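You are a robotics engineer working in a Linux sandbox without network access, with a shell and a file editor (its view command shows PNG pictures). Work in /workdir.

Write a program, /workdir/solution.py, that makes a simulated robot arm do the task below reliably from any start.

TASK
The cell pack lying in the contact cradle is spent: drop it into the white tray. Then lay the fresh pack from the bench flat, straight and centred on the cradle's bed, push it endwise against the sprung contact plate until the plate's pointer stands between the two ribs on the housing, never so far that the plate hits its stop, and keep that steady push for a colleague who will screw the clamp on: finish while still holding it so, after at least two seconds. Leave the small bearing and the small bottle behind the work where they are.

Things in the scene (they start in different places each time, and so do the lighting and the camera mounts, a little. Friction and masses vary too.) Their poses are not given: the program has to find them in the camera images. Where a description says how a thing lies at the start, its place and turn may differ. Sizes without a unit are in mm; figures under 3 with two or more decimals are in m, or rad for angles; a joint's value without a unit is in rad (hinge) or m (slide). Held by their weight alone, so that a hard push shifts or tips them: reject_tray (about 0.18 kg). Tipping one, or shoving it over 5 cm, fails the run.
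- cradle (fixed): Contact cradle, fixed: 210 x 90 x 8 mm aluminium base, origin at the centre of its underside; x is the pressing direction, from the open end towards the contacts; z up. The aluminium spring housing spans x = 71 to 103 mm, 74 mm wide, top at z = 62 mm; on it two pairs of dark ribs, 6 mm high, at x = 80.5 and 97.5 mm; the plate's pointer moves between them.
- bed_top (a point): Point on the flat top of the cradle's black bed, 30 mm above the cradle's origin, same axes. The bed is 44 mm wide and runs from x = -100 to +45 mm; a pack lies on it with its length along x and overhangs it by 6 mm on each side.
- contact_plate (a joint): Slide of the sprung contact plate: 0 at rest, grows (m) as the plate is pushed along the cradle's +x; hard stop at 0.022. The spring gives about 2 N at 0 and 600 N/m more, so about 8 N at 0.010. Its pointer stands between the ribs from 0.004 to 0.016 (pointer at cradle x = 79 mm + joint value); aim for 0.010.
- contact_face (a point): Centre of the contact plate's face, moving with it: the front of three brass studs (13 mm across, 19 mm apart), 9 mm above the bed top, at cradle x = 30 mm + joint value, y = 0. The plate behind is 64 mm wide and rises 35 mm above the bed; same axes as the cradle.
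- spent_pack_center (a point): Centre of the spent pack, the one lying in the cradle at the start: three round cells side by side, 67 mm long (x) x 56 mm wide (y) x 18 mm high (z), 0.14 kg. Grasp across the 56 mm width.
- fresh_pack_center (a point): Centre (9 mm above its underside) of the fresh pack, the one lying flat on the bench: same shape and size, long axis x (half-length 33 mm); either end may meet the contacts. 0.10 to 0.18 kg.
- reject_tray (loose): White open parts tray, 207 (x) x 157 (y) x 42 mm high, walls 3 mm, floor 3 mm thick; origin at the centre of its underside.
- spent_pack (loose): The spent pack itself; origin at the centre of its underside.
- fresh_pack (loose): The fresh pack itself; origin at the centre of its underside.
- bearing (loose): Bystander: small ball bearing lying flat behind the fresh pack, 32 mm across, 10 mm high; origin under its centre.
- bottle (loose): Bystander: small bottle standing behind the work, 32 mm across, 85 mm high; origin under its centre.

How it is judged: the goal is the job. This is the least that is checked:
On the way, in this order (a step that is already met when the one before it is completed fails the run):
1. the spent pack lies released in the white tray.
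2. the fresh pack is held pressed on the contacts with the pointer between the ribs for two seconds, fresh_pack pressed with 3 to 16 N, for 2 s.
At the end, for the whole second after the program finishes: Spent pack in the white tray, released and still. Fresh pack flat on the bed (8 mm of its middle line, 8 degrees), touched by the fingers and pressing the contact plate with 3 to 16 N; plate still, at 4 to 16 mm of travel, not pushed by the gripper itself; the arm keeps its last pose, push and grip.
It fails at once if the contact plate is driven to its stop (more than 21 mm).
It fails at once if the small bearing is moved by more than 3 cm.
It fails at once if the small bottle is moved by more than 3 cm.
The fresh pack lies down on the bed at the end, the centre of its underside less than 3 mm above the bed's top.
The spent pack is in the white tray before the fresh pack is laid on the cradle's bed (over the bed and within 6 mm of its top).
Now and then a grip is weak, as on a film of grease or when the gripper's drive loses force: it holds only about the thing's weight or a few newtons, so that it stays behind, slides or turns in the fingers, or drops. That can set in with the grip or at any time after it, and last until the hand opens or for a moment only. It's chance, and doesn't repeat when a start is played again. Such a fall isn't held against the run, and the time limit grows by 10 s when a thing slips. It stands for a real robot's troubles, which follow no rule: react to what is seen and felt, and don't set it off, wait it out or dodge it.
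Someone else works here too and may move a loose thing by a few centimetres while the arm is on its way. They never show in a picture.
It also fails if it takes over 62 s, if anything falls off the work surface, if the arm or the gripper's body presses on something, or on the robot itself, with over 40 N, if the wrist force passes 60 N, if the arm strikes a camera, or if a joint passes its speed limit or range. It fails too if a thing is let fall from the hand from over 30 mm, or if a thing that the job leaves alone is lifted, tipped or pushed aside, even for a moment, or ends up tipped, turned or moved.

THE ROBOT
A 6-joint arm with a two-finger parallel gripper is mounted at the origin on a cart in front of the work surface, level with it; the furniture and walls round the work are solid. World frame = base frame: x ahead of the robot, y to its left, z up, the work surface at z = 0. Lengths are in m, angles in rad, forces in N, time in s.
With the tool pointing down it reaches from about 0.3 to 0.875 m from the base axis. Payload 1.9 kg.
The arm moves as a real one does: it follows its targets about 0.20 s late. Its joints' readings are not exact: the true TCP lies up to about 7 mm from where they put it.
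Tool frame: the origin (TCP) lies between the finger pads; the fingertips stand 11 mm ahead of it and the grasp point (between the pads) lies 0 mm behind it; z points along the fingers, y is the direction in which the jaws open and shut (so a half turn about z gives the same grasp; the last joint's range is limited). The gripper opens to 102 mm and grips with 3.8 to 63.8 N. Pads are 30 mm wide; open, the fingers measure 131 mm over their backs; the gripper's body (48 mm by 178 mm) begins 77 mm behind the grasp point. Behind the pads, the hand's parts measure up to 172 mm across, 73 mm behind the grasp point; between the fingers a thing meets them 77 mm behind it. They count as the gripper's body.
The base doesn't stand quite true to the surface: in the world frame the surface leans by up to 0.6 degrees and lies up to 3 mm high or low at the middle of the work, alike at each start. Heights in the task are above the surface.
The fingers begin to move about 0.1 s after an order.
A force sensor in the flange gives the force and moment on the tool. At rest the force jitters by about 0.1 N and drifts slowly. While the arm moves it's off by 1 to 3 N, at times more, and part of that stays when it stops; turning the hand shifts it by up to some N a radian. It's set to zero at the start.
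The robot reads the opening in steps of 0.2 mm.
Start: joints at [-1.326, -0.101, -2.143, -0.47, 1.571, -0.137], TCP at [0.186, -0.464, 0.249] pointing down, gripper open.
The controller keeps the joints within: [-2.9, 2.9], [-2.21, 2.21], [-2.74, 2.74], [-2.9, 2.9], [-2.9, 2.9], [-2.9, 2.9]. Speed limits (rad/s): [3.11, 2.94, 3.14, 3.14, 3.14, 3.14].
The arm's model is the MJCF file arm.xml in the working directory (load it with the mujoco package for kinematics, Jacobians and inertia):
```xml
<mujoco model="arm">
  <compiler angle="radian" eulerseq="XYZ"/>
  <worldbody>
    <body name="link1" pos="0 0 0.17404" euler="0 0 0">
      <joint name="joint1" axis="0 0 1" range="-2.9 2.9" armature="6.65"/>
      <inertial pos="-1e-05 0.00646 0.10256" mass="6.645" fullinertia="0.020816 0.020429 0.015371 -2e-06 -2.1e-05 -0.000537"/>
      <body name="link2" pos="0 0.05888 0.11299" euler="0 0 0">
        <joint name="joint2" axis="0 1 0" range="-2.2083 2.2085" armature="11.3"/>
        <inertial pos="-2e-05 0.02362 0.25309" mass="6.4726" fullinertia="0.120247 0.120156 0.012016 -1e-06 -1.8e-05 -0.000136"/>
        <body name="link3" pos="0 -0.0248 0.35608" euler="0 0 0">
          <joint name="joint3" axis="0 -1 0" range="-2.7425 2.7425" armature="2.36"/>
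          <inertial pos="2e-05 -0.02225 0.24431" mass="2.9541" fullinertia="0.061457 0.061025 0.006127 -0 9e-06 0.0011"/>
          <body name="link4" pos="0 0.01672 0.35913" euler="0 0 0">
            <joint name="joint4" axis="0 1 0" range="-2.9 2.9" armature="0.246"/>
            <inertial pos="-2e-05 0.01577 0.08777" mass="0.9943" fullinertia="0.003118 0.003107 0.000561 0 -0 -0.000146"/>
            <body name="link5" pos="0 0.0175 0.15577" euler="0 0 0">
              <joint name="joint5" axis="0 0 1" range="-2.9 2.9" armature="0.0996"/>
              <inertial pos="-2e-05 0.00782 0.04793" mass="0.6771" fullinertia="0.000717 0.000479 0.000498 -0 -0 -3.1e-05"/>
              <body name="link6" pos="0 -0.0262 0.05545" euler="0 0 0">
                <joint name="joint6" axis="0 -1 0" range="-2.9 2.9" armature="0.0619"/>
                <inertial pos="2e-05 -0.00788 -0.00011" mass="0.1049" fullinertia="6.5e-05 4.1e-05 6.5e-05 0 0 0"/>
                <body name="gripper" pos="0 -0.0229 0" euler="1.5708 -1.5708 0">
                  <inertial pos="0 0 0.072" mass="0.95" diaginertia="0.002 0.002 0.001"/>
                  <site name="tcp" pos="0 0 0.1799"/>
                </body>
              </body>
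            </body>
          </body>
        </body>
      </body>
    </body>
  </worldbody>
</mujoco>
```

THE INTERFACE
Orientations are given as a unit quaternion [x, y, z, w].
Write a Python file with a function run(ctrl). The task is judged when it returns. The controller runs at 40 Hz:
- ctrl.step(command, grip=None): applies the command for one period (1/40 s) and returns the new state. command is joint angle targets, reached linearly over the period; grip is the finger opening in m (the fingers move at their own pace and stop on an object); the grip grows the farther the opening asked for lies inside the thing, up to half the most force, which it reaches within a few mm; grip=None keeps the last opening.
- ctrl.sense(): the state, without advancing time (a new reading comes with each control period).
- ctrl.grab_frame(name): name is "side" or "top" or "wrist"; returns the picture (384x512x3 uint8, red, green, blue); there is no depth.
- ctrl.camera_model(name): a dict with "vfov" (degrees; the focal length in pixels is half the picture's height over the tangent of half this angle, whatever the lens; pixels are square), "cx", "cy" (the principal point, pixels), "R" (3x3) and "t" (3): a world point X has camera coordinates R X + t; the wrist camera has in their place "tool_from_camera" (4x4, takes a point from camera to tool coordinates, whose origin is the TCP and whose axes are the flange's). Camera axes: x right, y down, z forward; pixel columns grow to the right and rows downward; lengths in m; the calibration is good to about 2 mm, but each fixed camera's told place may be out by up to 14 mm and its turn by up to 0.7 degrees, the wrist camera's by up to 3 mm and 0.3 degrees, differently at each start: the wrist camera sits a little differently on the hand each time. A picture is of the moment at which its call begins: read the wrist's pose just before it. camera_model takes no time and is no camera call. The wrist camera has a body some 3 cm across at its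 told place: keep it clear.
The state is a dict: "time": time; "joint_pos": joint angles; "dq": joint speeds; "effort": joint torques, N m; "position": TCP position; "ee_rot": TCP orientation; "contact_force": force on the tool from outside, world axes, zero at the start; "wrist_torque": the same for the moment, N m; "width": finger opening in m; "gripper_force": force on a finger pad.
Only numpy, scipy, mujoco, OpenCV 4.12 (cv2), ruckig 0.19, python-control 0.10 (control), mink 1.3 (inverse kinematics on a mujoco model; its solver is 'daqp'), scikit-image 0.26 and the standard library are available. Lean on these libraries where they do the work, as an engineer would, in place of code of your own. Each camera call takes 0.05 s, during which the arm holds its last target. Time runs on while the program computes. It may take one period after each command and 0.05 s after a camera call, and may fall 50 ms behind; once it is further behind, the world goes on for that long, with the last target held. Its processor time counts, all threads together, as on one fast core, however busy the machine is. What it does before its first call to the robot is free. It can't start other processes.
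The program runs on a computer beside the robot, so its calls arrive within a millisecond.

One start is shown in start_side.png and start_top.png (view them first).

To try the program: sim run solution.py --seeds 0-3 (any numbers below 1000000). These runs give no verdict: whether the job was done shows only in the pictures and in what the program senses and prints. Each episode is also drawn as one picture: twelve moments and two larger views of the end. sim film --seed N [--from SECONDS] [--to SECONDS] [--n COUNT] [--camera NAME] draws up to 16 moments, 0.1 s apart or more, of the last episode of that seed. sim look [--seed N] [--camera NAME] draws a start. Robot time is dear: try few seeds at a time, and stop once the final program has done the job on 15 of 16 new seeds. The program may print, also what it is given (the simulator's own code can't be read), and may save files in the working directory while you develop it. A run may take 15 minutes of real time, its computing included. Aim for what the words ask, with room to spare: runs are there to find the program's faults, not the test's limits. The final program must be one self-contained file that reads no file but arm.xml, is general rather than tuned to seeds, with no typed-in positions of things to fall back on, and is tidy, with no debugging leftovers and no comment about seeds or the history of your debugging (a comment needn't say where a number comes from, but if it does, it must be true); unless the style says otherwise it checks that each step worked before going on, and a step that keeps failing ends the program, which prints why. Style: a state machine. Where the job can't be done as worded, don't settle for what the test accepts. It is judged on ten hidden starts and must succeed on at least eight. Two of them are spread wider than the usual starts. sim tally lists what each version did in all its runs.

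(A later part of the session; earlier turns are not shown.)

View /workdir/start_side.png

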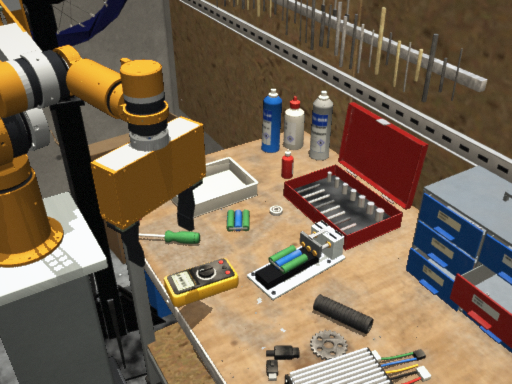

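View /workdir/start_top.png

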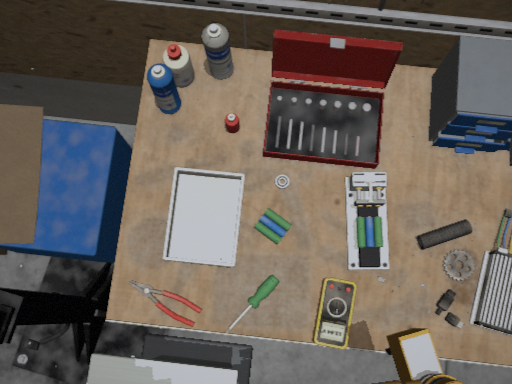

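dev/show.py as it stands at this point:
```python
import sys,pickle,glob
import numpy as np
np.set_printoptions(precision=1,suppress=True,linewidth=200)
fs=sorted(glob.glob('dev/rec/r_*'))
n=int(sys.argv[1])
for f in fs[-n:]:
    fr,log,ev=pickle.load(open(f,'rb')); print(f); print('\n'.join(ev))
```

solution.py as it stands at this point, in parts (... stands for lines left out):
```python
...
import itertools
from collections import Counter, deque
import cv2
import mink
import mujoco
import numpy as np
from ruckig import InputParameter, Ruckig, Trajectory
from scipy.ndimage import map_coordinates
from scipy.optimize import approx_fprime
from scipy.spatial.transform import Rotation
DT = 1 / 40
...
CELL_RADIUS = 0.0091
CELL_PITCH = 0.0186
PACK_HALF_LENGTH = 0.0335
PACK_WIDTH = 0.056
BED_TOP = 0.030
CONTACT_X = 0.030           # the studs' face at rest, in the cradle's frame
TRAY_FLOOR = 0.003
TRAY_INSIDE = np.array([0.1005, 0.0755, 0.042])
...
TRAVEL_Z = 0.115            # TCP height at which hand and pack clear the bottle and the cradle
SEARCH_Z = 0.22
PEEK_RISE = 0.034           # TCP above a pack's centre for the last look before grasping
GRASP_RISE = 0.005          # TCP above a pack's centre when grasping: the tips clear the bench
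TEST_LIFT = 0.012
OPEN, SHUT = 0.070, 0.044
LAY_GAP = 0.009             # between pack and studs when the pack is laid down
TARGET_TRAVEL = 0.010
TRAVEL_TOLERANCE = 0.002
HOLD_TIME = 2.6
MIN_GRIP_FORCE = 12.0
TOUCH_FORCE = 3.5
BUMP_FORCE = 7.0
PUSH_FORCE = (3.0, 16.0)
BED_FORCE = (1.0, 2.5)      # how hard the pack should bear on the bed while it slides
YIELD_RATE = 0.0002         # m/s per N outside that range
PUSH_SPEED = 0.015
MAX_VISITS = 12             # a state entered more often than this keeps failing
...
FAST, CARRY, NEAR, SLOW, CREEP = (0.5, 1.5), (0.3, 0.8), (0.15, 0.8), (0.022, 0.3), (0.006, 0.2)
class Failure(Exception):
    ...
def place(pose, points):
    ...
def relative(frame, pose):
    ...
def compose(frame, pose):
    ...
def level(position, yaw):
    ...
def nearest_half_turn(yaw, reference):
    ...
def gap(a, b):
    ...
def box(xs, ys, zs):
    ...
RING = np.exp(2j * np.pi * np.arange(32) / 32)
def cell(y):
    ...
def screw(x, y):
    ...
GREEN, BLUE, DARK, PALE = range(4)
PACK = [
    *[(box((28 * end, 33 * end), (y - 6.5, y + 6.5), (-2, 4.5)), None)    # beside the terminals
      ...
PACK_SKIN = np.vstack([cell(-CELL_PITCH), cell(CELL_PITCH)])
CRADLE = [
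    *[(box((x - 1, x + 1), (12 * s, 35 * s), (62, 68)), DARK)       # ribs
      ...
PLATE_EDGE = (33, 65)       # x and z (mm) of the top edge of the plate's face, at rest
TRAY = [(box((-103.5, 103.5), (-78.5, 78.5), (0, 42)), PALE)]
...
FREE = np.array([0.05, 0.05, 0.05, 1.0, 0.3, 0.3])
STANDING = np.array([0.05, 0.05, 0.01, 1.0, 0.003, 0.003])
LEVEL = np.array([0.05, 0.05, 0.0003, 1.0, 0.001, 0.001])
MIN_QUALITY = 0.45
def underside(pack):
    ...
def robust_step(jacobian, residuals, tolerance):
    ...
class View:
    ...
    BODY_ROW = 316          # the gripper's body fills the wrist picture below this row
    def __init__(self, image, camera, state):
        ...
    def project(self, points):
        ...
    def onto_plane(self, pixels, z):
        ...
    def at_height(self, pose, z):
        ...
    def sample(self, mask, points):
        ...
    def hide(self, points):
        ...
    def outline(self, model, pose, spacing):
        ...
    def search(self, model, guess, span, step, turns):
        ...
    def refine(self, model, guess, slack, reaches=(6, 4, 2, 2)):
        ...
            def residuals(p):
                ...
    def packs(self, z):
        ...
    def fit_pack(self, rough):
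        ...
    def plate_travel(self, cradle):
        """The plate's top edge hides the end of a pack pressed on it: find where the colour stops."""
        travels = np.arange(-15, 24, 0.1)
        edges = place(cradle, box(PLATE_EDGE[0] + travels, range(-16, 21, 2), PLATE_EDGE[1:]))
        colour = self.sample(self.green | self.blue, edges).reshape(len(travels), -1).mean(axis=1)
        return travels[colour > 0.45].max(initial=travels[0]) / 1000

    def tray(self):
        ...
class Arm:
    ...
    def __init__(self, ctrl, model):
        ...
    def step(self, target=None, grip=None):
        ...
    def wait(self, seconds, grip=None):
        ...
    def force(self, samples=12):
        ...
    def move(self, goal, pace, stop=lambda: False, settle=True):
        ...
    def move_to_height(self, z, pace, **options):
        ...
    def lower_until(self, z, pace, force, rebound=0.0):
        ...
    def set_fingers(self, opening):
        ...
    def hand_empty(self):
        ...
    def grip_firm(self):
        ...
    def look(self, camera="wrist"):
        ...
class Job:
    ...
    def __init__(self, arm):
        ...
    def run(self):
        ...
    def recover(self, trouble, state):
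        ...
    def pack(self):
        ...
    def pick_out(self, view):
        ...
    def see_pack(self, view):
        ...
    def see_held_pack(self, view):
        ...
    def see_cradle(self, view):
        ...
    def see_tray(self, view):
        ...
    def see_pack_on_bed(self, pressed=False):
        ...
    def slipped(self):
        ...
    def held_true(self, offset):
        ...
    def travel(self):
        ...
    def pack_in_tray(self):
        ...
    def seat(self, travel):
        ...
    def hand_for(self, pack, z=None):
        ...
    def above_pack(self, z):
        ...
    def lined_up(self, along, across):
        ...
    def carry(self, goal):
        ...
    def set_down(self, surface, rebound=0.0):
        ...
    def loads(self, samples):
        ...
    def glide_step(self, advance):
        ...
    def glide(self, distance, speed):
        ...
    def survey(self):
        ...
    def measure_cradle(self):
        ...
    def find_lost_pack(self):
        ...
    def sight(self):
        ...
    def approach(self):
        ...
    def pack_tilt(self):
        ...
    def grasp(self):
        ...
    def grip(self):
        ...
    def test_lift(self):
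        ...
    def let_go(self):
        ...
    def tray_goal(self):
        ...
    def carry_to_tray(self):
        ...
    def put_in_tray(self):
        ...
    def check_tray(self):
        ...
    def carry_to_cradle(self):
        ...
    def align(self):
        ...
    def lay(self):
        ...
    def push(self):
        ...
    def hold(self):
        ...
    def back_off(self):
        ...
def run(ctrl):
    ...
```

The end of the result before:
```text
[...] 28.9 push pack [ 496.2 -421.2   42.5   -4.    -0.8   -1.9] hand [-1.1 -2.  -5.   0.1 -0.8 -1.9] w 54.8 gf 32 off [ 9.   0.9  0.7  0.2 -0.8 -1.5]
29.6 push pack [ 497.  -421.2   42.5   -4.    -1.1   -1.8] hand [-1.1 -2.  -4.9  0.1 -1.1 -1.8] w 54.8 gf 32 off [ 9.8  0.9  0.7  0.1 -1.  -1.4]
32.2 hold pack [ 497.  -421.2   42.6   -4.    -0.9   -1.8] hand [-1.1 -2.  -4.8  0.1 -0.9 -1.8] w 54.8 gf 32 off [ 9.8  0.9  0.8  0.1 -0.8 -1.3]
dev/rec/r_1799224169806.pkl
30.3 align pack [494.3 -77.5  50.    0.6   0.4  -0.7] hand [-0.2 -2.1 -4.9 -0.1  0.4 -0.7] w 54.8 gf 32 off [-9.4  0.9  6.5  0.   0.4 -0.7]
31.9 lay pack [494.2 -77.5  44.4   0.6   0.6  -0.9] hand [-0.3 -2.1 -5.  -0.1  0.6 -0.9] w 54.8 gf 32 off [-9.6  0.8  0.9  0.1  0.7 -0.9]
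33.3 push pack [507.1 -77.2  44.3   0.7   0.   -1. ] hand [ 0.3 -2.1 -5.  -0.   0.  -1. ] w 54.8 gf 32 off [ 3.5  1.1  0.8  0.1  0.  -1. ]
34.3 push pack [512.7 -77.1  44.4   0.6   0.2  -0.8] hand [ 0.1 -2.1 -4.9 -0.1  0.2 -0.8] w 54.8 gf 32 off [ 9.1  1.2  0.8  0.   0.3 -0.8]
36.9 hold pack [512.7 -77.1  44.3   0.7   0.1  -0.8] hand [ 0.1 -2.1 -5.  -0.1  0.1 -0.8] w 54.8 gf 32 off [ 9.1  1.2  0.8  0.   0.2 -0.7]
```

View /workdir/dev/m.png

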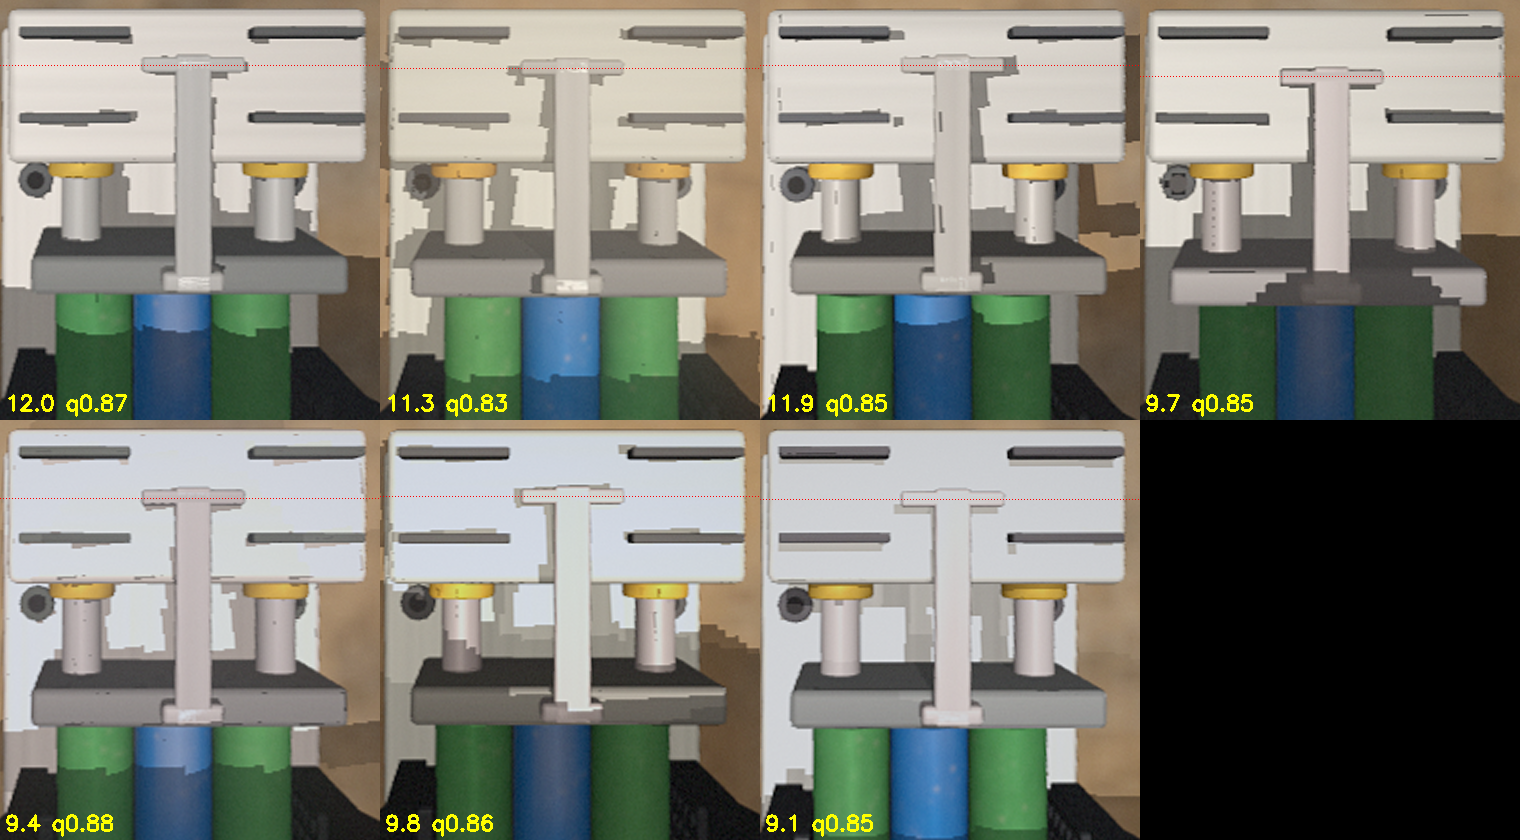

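```bash
cd /workdir; python dev/show.py 1 | head -20; python - <<'E'
import pickle,glob,cv2,numpy as np,sys
sys.path.insert(0,'.')
from solution import *
fs=sorted(glob.glob('dev/rec/r_*'))
fr,_,_=pickle.load(open(fs[-1],'rb'))
ims=[cv2.resize(f[4][110:340,200:380,::-1],None,fx=2,fy=2) for f in fr if f[0] in('grip','test_lift')][:4]
fr,_,_=pickle.load(open(fs[-4],'rb'))
b=[]
for f in [fr[5],fr[-18],fr[-16],fr[-1]]:
    v=View(f[4],f[2],f[3]); im=f[4][...,::-1].copy(); im[v.blue>0]=(255,0,0); b.append(cv2.resize(im[110:340,200:380],None,fx=2,fy=2))
print(fr[-1][4][200:320:15,298])
cv2.imwrite('dev/m.png',np.vstack([np.hstack(ims),np.hstack(b)]))
E
```

View /workdir/dev/m.png

```text
dev/rec/r_1799224169806.pkl
0.0 survey pack [485.8 -81.4  39.1   2.4   0.    0. ] hand  w 102.0 gf 0 cr [502.8 -79.6  -0.    1.1   0.    0. ] tray [ 495.4 -409.7    0.     5.9    0.    -0. ]
2.7 measure_cradle pack [490.5 -79.8  42.6   2.9  -0.1   0.1] hand  w 70.0 gf 0 cr [507.4 -78.    4.4   0.6  -0.   -0. ] tray [ 500.1 -408.1    4.4    5.9    0.    -0. ]
3.5 sight pack [490.6 -79.8  43.    2.9  -0.1   0. ] hand  w 70.0 gf 0
4.6 approach pack [490.7 -79.9  43.5   2.9  -0.2   0.2] hand  w 70.0 gf 0
6.4 grasp pack [490.7 -80.   43.7   2.9   0.   -0.4] hand  w 70.0 gf 0
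6.8 grip pack [491.  -81.9  44.4   3.1   0.7  -0.5] hand [ 0.2 -2.1 -4.2  0.2  0.7 -0.5] w 54.8 gf 32
7.7 test_lift pack [490.6 -82.5  45.    2.7   3.   -0.1] hand [ -1.   -2.3 -15.8  -0.2   3.   -0.1] w 44.1 gf 3
8.1 let_go pack [491.  -82.6  43.8   3.1  -0.3   0.1] hand [ -1.   -2.3 -15.8  -0.2   3.   -0.1] w 70.0 gf 0
9.3 grasp pack [490.9 -82.7  43.7   3.1   0.   -0.4] hand [ -1.   -2.3 -15.8  -0.2   3.   -0.1] w 70.0 gf 0
9.7 grip pack [491.  -82.7  44.4   3.    0.8  -0.7] hand [-0.2 -2.1 -4.6 -0.1  0.8 -0.7] w 54.8 gf 32
10.6 test_lift pack [490.6 -83.   44.9   2.9   2.9  -0.3] hand [ -1.   -2.3 -16.   -0.2   2.9  -0.3] w 44.1 gf 1
11.1 let_go pack [490.6 -82.9  43.8   3.1  -0.1   0.1] hand [ -1.   -2.3 -16.   -0.2   2.9  -0.3] w 70.0 gf 0
12.2 grasp pack [490.5 -83.   43.8   3.1   0.1  -0.3] hand [ -1.   -2.3 -16.   -0.2   2.9  -0.3] w 70.0 gf 0
12.6 grip pack [490.4 -83.   44.3   3.    0.8  -0.8] hand [-0.2 -2.1 -4.5 -0.1  0.8 -0.8] w 54.8 gf 32
13.3 test_lift pack [490.7 -83.   56.2   3.    0.9  -1. ] hand [-0.1 -2.1 -4.5 -0.1  0.9 -1. ] w 54.8 gf 32
16.0 carry_to_tray pack [ 500.8 -407.2  110.9    6.     0.2    0.2] hand [ 0.2 -2.1 -4.5 -0.   0.2  0.2] w 54.8 gf 32 cr [507.4 -78.    4.4   0.6  -0.   -0. ] tray [ 495.5 -406.9    5.8    5.3    0.    -0. ]
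20.7 put_in_tray pack [ 500.8 -407.2   17.9    6.     0.2    0.2] hand [ 0.2 -2.1 -4.5 -0.   0.2  0.2] w 70.0 gf 0
20.7 check_tray pack [ 440.2 -254.6   13.5  134.1    0.     0. ] hand [ 0.2 -2.1 -4.5 -0.   0.2  0.2] w 70.0 gf 0 cr [507.4 -78.    4.4   0.6  -0.   -0. ] tray [ 495.5 -406.9    5.8    5.3    0.    -0. ]
22.4 sight pack [ 437.6 -255.    14.6  -46.3   -1.1   -0.3] hand [ 0.2 -2.1 -4.5 -0.   0.2  0.2] w 70.0 gf 0
[[53 68 90]
 [61 72 93]
 [53 69 93]
 [47 66 94]
 [39 67 97]
 [27 62 94]
 [24 59 91]
 [34 59 90]]
```

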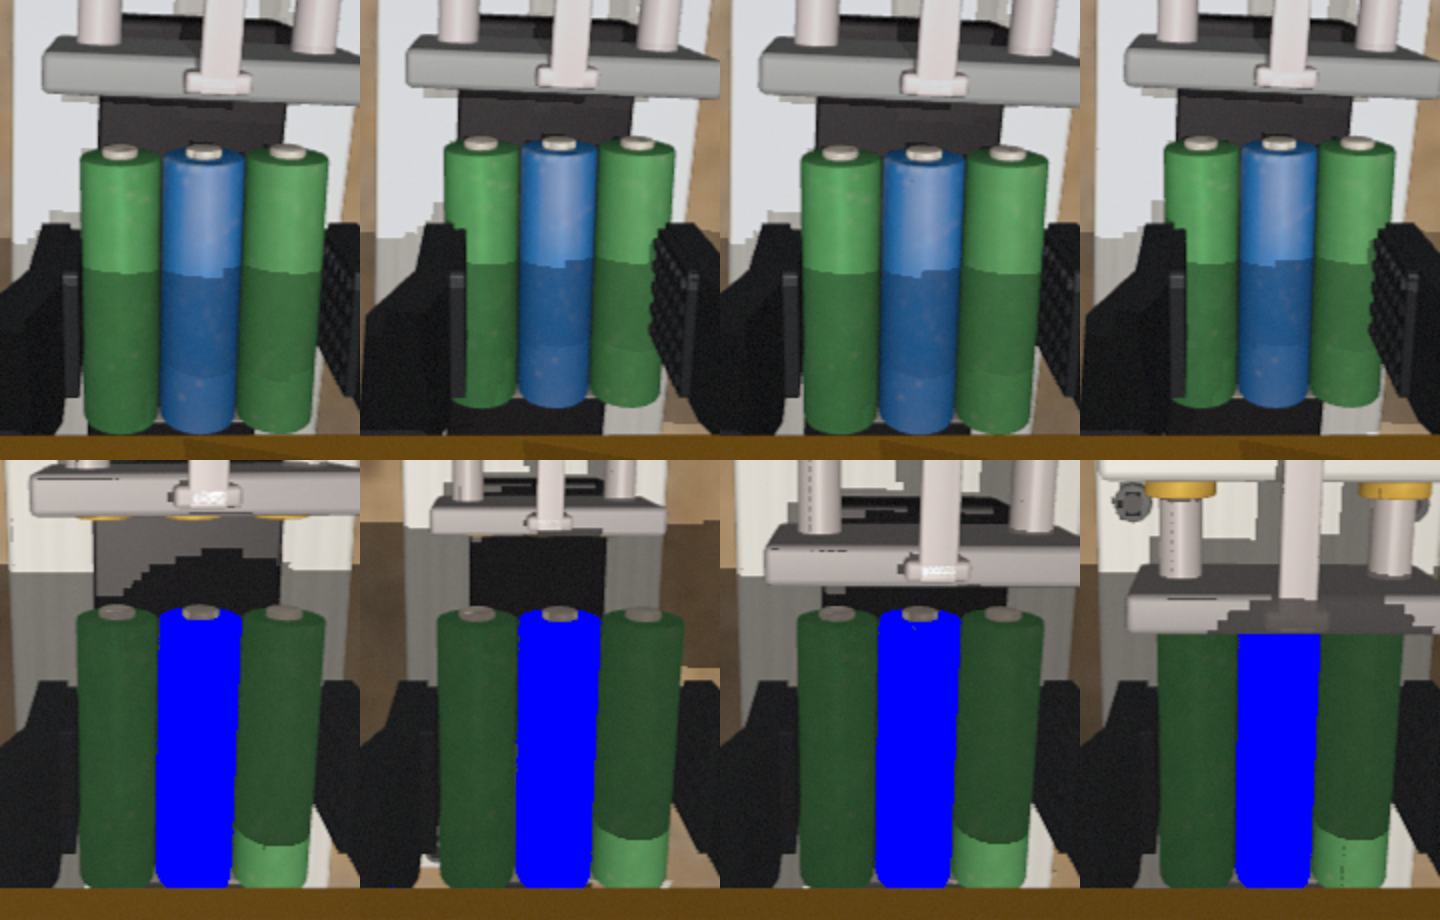

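```bash
cd /workdir; sed -i 's/range(-16, 21, 2)/range(-18, 23, 2)/; s/colour > 0.45/colour > 0.4/' solution.py; python dev/mk.py >/dev/null; sim run dev/run.py --seeds 7-14 | grep -v drawn
```

```text
seed 7: ran (41.78 s, 0.96 s of it while the program computed)
  peaks (forces smoothed over 0.04 s; joint_speed as a share of its limit): {'wrist_N': 13.04, 'joint_speed': 0.29}
  printed:
    26.7 s, fresh pack: not lying true on the bed -> let_go
    30.5 s, fresh pack: slipped on lifting -> let_go
    Done at 40.3 s: plate at 9.1 mm, push 9.7 N, pack 0.0 mm and -0.0 degrees off the middle line.
    /workdir/dev/rec/r_1799224275170.pkl
seed 8: ran (37.43 s, 0.95 s of it while the program computed)
  peaks (forces smoothed over 0.04 s; joint_speed as a share of its limit): {'wrist_N': 12.03, 'joint_speed': 0.38}; upsets: ['reject_tray was moved 16 mm at 13.3 s']
  printed:
    9.0 s, spent pack: slipped on lifting -> let_go
    Done at 36.0 s: plate at 9.5 mm, push 8.1 N, pack 1.0 mm and -0.1 degrees off the middle line.
    /workdir/dev/rec/r_1799224265395.pkl
seed 9: ran (33.69 s, 0.94 s of it while the program computed)
  peaks (forces smoothed over 0.04 s; joint_speed as a share of its limit): {'wrist_N': 9.53, 'joint_speed': 0.63}; upsets: ['reject_tray was moved 22 mm at 8.9 s']
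  printed:
    Done at 32.3 s: plate at 9.6 mm, push 9.1 N, pack -0.1 mm and 0.1 degrees off the middle line.
    /workdir/dev/rec/r_1799224257455.pkl
seed 10: ran (32.99 s, 0.92 s of it while the program computed)
  peaks (forces smoothed over 0.04 s; joint_speed as a share of its limit): {'wrist_N': 10.69, 'joint_speed': 0.6}
  printed:
    Done at 31.6 s: plate at 9.4 mm, push 9.6 N, pack 0.2 mm and 0.0 degrees off the middle line.
    /workdir/dev/rec/r_1799224256756.pkl
seed 11: ran (33.31 s, 0.86 s of it while the program computed)
  peaks (forces smoothed over 0.04 s; joint_speed as a share of its limit): {'wrist_N': 11.12, 'joint_speed': 0.38}
  printed:
    Done at 31.9 s: plate at 9.7 mm, push 9.1 N, pack 0.4 mm and 0.0 degrees off the middle line.
    /workdir/dev/rec/r_1799224288108.pkl
seed 12: ran (32.57 s, 0.85 s of it while the program computed)
  peaks (forces smoothed over 0.04 s; joint_speed as a share of its limit): {'wrist_N': 11.77, 'joint_speed': 0.6}
  printed:
    Done at 31.1 s: plate at 9.2 mm, push 10.0 N, pack 0.0 mm and -0.0 degrees off the middle line.
    /workdir/dev/rec/r_1799224286822.pkl
seed 13: ran (45.28 s, 0.97 s of it while the program computed)
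  peaks (forces smoothed over 0.04 s; joint_speed as a share of its limit): {'wrist_N': 11.09, 'joint_speed': 0.31}; upsets: ['reject_tray was moved 32 mm at 8.9 s']
  printed:
    22.8 s, fresh pack: slipped on lifting -> let_go
    33.2 s, fresh pack: slipped during the push -> back_off
    Done at 43.8 s: plate at 9.7 mm, push 8.3 N, pack -0.1 mm and 0.0 degrees off the middle line.
    /workdir/dev/rec/r_1799224317002.pkl
seed 14: ran (33.32 s, 0.92 s of it while the program computed)
  peaks (forces smoothed over 0.04 s; joint_speed as a share of its limit): {'wrist_N': 10.07, 'joint_speed': 0.32}
  printed:
    Done at 31.9 s: plate at 9.8 mm, push 9.6 N, pack -0.2 mm and 0.1 degrees off the middle line.
    /workdir/dev/rec/r_1799224306066.pkl
8 run
```

```bash
cd /workdir; python - <<'E'
import pickle
for f,a,b in (('1799224275170',20,41),('1799224265395',5,12),('1799224317002',19,44)):
    fr,log,ev=pickle.load(open(f'dev/rec/r_{f}.pkl','rb')); print(f)
    for e in ev:
        if a<float(e.split()[0])<b: print(e[:170])
    last=None
    for n,t,g,s in log:
        k=(round(s['gripper_force']/6),)
        if k!=last and a<s['time']<b: print(f"({s['time']:.2f} {n} gf{s['gripper_force']:.0f} w{s['width']*1e3:.1f})",end=' ')
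        last=k
    print()
E
sim tally
```

```text
1799224275170
20.7 test_lift pack [ 550.4 -129.    24.9  -23.8    0.3   -0.5] hand [-0.2 -0.4 -5.   0.1  0.3 -0.5] w 55.1 gf 15
23.4 carry_to_cradle pack [ 388.6 -357.   110.4   -4.8    1.2   -0.3] hand [-0.3 -0.4 -4.6  0.   1.2 -0.3] w 55.1 gf 15 off [-8.6  0.3 66.8 -0.   1.2  0.3]
24.7 align pack [ 388.2 -358.2   48.9   -4.8    1.3   -0.2] hand [-0.4 -0.4 -4.7  0.   1.3 -0.2] w 55.1 gf 15 off [-8.7 -0.5  5.3  0.1  1.3  0.4]
26.7 lay pack [ 387.9 -357.8   44.6   -4.7    1.2   -1. ] hand [-0.4 -0.4  1.4  0.1  1.2 -1. ] w 55.1 gf 15 off [-9.1 -0.1  1.   0.2  1.2 -0.5]
27.1 let_go pack [ 388.1 -357.9   43.9   -4.6   -0.1   -0.6] hand [-0.4 -0.4  1.4  0.1  1.2 -1. ] w 70.0 gf 0
28.0 grasp pack [ 388.1 -357.9   43.9   -4.6   -0.2   -0.6] hand [-0.4 -0.4  1.4  0.1  1.2 -1. ] w 70.0 gf 0
28.4 grip pack [ 387.9 -357.8   44.8   -4.7    1.8   -0.6] hand [-0.1 -0.4 -3.7 -0.2  1.8 -0.6] w 54.8 gf 32
30.5 test_lift pack [ 387.7 -358.5   44.7   -4.6    2.4   -1.5] hand [ -1.   -0.5 -17.3  -0.1   2.4  -1.5] w 44.1 gf 3
30.9 let_go pack [ 388.  -358.6   44.    -4.4   -0.3   -0.5] hand [ -1.   -0.5 -17.3  -0.1   2.4  -1.5] w 70.0 gf 0
32.1 grasp pack [ 387.9 -358.6   44.    -4.4   -0.2   -0.6] hand [ -1.   -0.5 -17.3  -0.1   2.4  -1.5] w 70.0 gf 0
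32.5 grip pack [ 387.8 -358.7   44.6   -4.5    1.3   -0.8] hand [-0.3 -0.4 -4.5 -0.1  1.3 -0.8] w 54.8 gf 32
33.2 test_lift pack [ 388.  -358.9   56.5   -4.5    1.2   -0.9] hand [-0.3 -0.4 -4.3 -0.1  1.2 -0.9] w 54.8 gf 32
33.9 align pack [ 387.4 -358.    48.5   -4.9    1.6   -0.4] hand [-0.3 -0.4 -4.3 -0.1  1.6 -0.4] w 54.8 gf 32 off [-9.6 -0.4  4.9  0.   1.5  0.2]
35.3 lay pack [ 388.3 -358.    44.7   -4.8    1.2   -0.7] hand [-0.2 -0.4 -4.3 -0.1  1.2 -0.7] w 54.8 gf 32 off [-8.7 -0.3  1.1  0.   1.1 -0.1]
36.7 push pack [ 400.1 -358.9   44.6   -4.8    0.8   -0.8] hand [-0.7 -0.4 -4.4 -0.1  0.8 -0.8] w 54.8 gf 32 off [ 3.2 -0.   1.   0.   0.8 -0.3]
37.7 push pack [ 406.  -359.4   44.6   -4.8    0.8   -1.1] hand [-0.8 -0.4 -4.4 -0.1  0.8 -1.1] w 54.8 gf 32 off [ 9.1  0.1  1.  -0.   0.7 -0.5]
40.3 hold pack [ 406.  -359.4   44.6   -4.8    0.9   -1.2] hand [-0.9 -0.4 -4.4 -0.1  0.9 -1.2] w 54.8 gf 32 off [ 9.1  0.   1.  -0.   0.9 -0.6]
(20.10 test_lift gf22 w54.9) (20.12 test_lift gf17 w55.1) (26.85 let_go gf0 w57.3) (28.23 grip gf32 w54.8) (28.43 test_lift gf18 w54.9) (28.45 test_lift gf8 w55.1) (29.85 test_lift gf3 w44.2) (29.98 test_lift gf3 w44.1) (30.60 let_go gf0 w46.2) (32.40 grip gf32 w54.8) 
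1799224265395
6.5 grasp pack [476.9 -29.5  42.    2.5  -0.4  -0.7] hand  w 70.0 gf 0
6.9 grip pack [476.8 -29.7  43.1   2.3   1.5  -0.7] hand [ 0.  -0.2 -3.7 -0.2  1.5 -0.7] w 54.8 gf 32
9.0 test_lift pack [476.6 -30.   43.6   2.    4.   -0.7] hand [ -1.8  -0.3 -16.8  -0.5   4.   -0.7] w 44.1 gf 4
9.5 let_go pack [477.1 -30.2  42.    2.4  -0.2  -0.3] hand [ -1.8  -0.3 -16.8  -0.5   4.   -0.7] w 70.0 gf 0
10.6 grasp pack [477.1 -30.2  42.    2.5  -0.5  -0.7] hand [ -1.8  -0.3 -16.8  -0.5   4.   -0.7] w 70.0 gf 0
11.0 grip pack [477.  -30.3  43.2   2.2   1.5  -0.2] hand [-0.2 -0.2 -4.  -0.3  1.5 -0.2] w 54.8 gf 32
11.7 test_lift pack [477.3 -30.3  54.8   2.2   1.3  -0.6] hand [-0.2 -0.2 -4.1 -0.2  1.3 -0.6] w 54.8 gf 32
(6.74 grip gf32 w54.8) (6.94 test_lift gf24 w54.9) (6.97 test_lift gf10 w55.1) (6.99 test_lift gf5 w55.3) (8.37 test_lift gf3 w44.2) (8.49 test_lift gf3 w44.1) (9.12 let_go gf0 w46.2) (10.84 grip gf32 w54.8) 
1799224317002
19.2 approach pack [ 440.5 -136.1   13.7  -32.6   -0.9   -0.4] hand [-0.2 -2.9 -4.5  0.   0.3 -1.5] w 70.0 gf 0
21.1 grasp pack [ 440.2 -135.9   13.8  -32.7   -0.2   -0.5] hand [-0.2 -2.9 -4.5  0.   0.3 -1.5] w 70.0 gf 0
21.5 grip pack [ 440.2 -135.9   13.5  -32.6   -0.2   -1. ] hand [-0.6 -2.9 -5.4 -0.1 -0.2 -1. ] w 54.8 gf 32
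22.8 test_lift pack [ 440.4 -135.8   16.4  -32.6   -0.7   -1. ] hand [ -0.5  -2.7 -14.   -0.   -0.7  -1. ] w 49.8 gf 25
23.2 let_go pack [ 439.9 -135.6   13.8  -32.6   -0.4   -0.4] hand [ -0.5  -2.7 -14.   -0.   -0.7  -1. ] w 70.0 gf 0
24.2 grasp pack [ 439.8 -135.6   13.8  -32.6   -0.2   -0.4] hand [ -0.5  -2.7 -14.   -0.   -0.7  -1. ] w 70.0 gf 0
24.6 grip pack [ 439.7 -135.5   13.4  -32.6   -0.1   -1.1] hand [-0.3 -2.9 -5.4  0.  -0.1 -1.1] w 54.8 gf 32
25.3 test_lift pack [ 439.9 -135.6   25.2  -32.6   -0.3   -1. ] hand [-0.2 -2.9 -5.4  0.  -0.3 -1. ] w 54.8 gf 32
28.0 carry_to_cradle pack [ 476.  -393.4  109.8   -4.5    0.8   -1.8] hand [-0.5 -2.9 -5.5 -0.1  0.8 -1.8] w 54.8 gf 32 off [-8.7  0.  66.1 -0.   1.  -1.1]
29.2 align pack [ 476.1 -394.6   49.3   -4.3    0.3   -2.2] hand [-0.5 -2.9 -5.8 -0.   0.3 -2.2] w 54.8 gf 32 off [-8.3 -0.5  5.6  0.1  0.5 -1.5]
30.7 lay pack [ 476.  -394.5   44.5   -4.4    0.4   -2.5] hand [-0.5 -2.9 -5.4 -0.   0.4 -2.5] w 54.8 gf 32 off [-8.4 -0.4  0.7  0.1  0.6 -1.7]
32.1 push pack [ 485.9 -395.2   44.3   -4.3   -0.4   -2. ] hand [-3.1 -2.9 -5.8  0.  -0.4 -2. ] w 54.8 gf 32 off [ 1.7 -0.1  0.5  0.  -0.2 -1.2]
33.2 push pack [ 490.  -395.6   44.3   -4.4    0.3   -2.2] hand [-7.4 -2.9 -6.  -0.1  0.3 -2.2] w 54.8 gf 32 off [ 5.7 -0.3  0.6 -0.   0.4 -1.4]
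34.3 back_off pack [ 490.  -395.6   44.3   -4.4    0.3   -2.2] hand [-7.4 -2.9 -6.  -0.1  0.3 -2.2] w 54.8 gf 32
34.7 let_go pack [ 476.2 -394.2   44.5   -4.3   -0.6   -0.8] hand [-7.4 -2.9 -6.  -0.1  0.3 -2.2] w 70.0 gf 0
35.6 grasp pack [ 476.4 -394.3   44.4   -4.3   -0.5   -1. ] hand [-7.4 -2.9 -6.  -0.1  0.3 -2.2] w 70.0 gf 0
36.0 grip pack [ 476.3 -394.2   44.7   -4.4    0.5   -2.3] hand [ 0.  -2.8 -4.6 -0.1  0.5 -2.3] w 54.8 gf 32
36.7 test_lift pack [ 476.1 -394.4   56.1   -4.4    0.7   -2.8] hand [-0.  -2.9 -4.8 -0.1  0.7 -2.8] w 54.8 gf 32
37.3 align pack [ 475.4 -394.    49.1   -4.4    0.4   -2. ] hand [ 0.1 -2.8 -4.7 -0.1  0.4 -2. ] w 54.8 gf 32 off [-9.1 -0.1  5.4  0.1  0.6 -1.2]
38.8 lay pack [ 475.7 -394.4   44.6   -4.4    0.5   -2.2] hand [ 0.  -2.9 -4.6 -0.1  0.5 -2.2] w 54.8 gf 32 off [-8.8 -0.3  0.9  0.   0.7 -1.4]
40.2 push pack [ 487.4 -395.2   44.6   -4.3   -0.    -1.7] hand [-0.6 -2.9 -4.7 -0.  -0.  -1.7] w 54.8 gf 32 off [ 3.2 -0.1  0.8  0.1  0.2 -0.9]
41.2 push pack [ 494.  -395.7   44.5   -4.4    0.2   -2.1] hand [-0.5 -2.9 -4.7 -0.   0.2 -2.1] w 54.8 gf 32 off [ 9.7 -0.1  0.8  0.1  0.4 -1.4]
43.8 hold pack [ 494.  -395.7   44.5   -4.4    0.3   -1.9] hand [-0.5 -2.9 -4.7 -0.1  0.3 -1.9] w 54.8 gf 32 off [ 9.7 -0.1  0.7  0.   0.5 -1.2]
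(21.36 grip gf32 w54.8) (22.01 test_lift gf17 w55.1) (22.03 test_lift gf13 w55.1) (22.13 test_lift gf16 w52.6) (22.16 test_lift gf26 w50.3) (22.88 let_go gf0 w52.0) (24.48 grip gf32 w54.8) (34.38 let_go gf0 w56.9) (35.86 grip gf32 w54.8) 
version 1, dev/probe0.py: 1 runs, on seeds 0; peak wrist force 0 N, highest fall 0 mm, largest shift of a thing to be left alone 0 mm
version 2, dev/probe1.py: 2 runs, on seeds 0-1; peak wrist force 2 N, highest fall 0 mm, largest shift of a thing to be left alone 0 mm
version 3, dev/run.py: 2 runs, on seeds 0-1; peak wrist force 24 N, highest fall 0 mm, largest shift of a thing to be left alone 0 mm
version 4, dev/run.py: 3 runs, on seeds 0-2; peak wrist force 20 N, highest fall 0 mm, largest shift of a thing to be left alone 0 mm
version 5, dev/run.py: 4 runs, on seeds 3-6; peak wrist force 12 N, highest fall 0 mm, largest shift of a thing to be left alone 0 mm
version 6, dev/run.py: 8 runs, on seeds 7-14; peak wrist force 13 N, highest fall 0 mm, largest shift of a thing to be left alone 0 mm
The program as it stands hasn't run.
```

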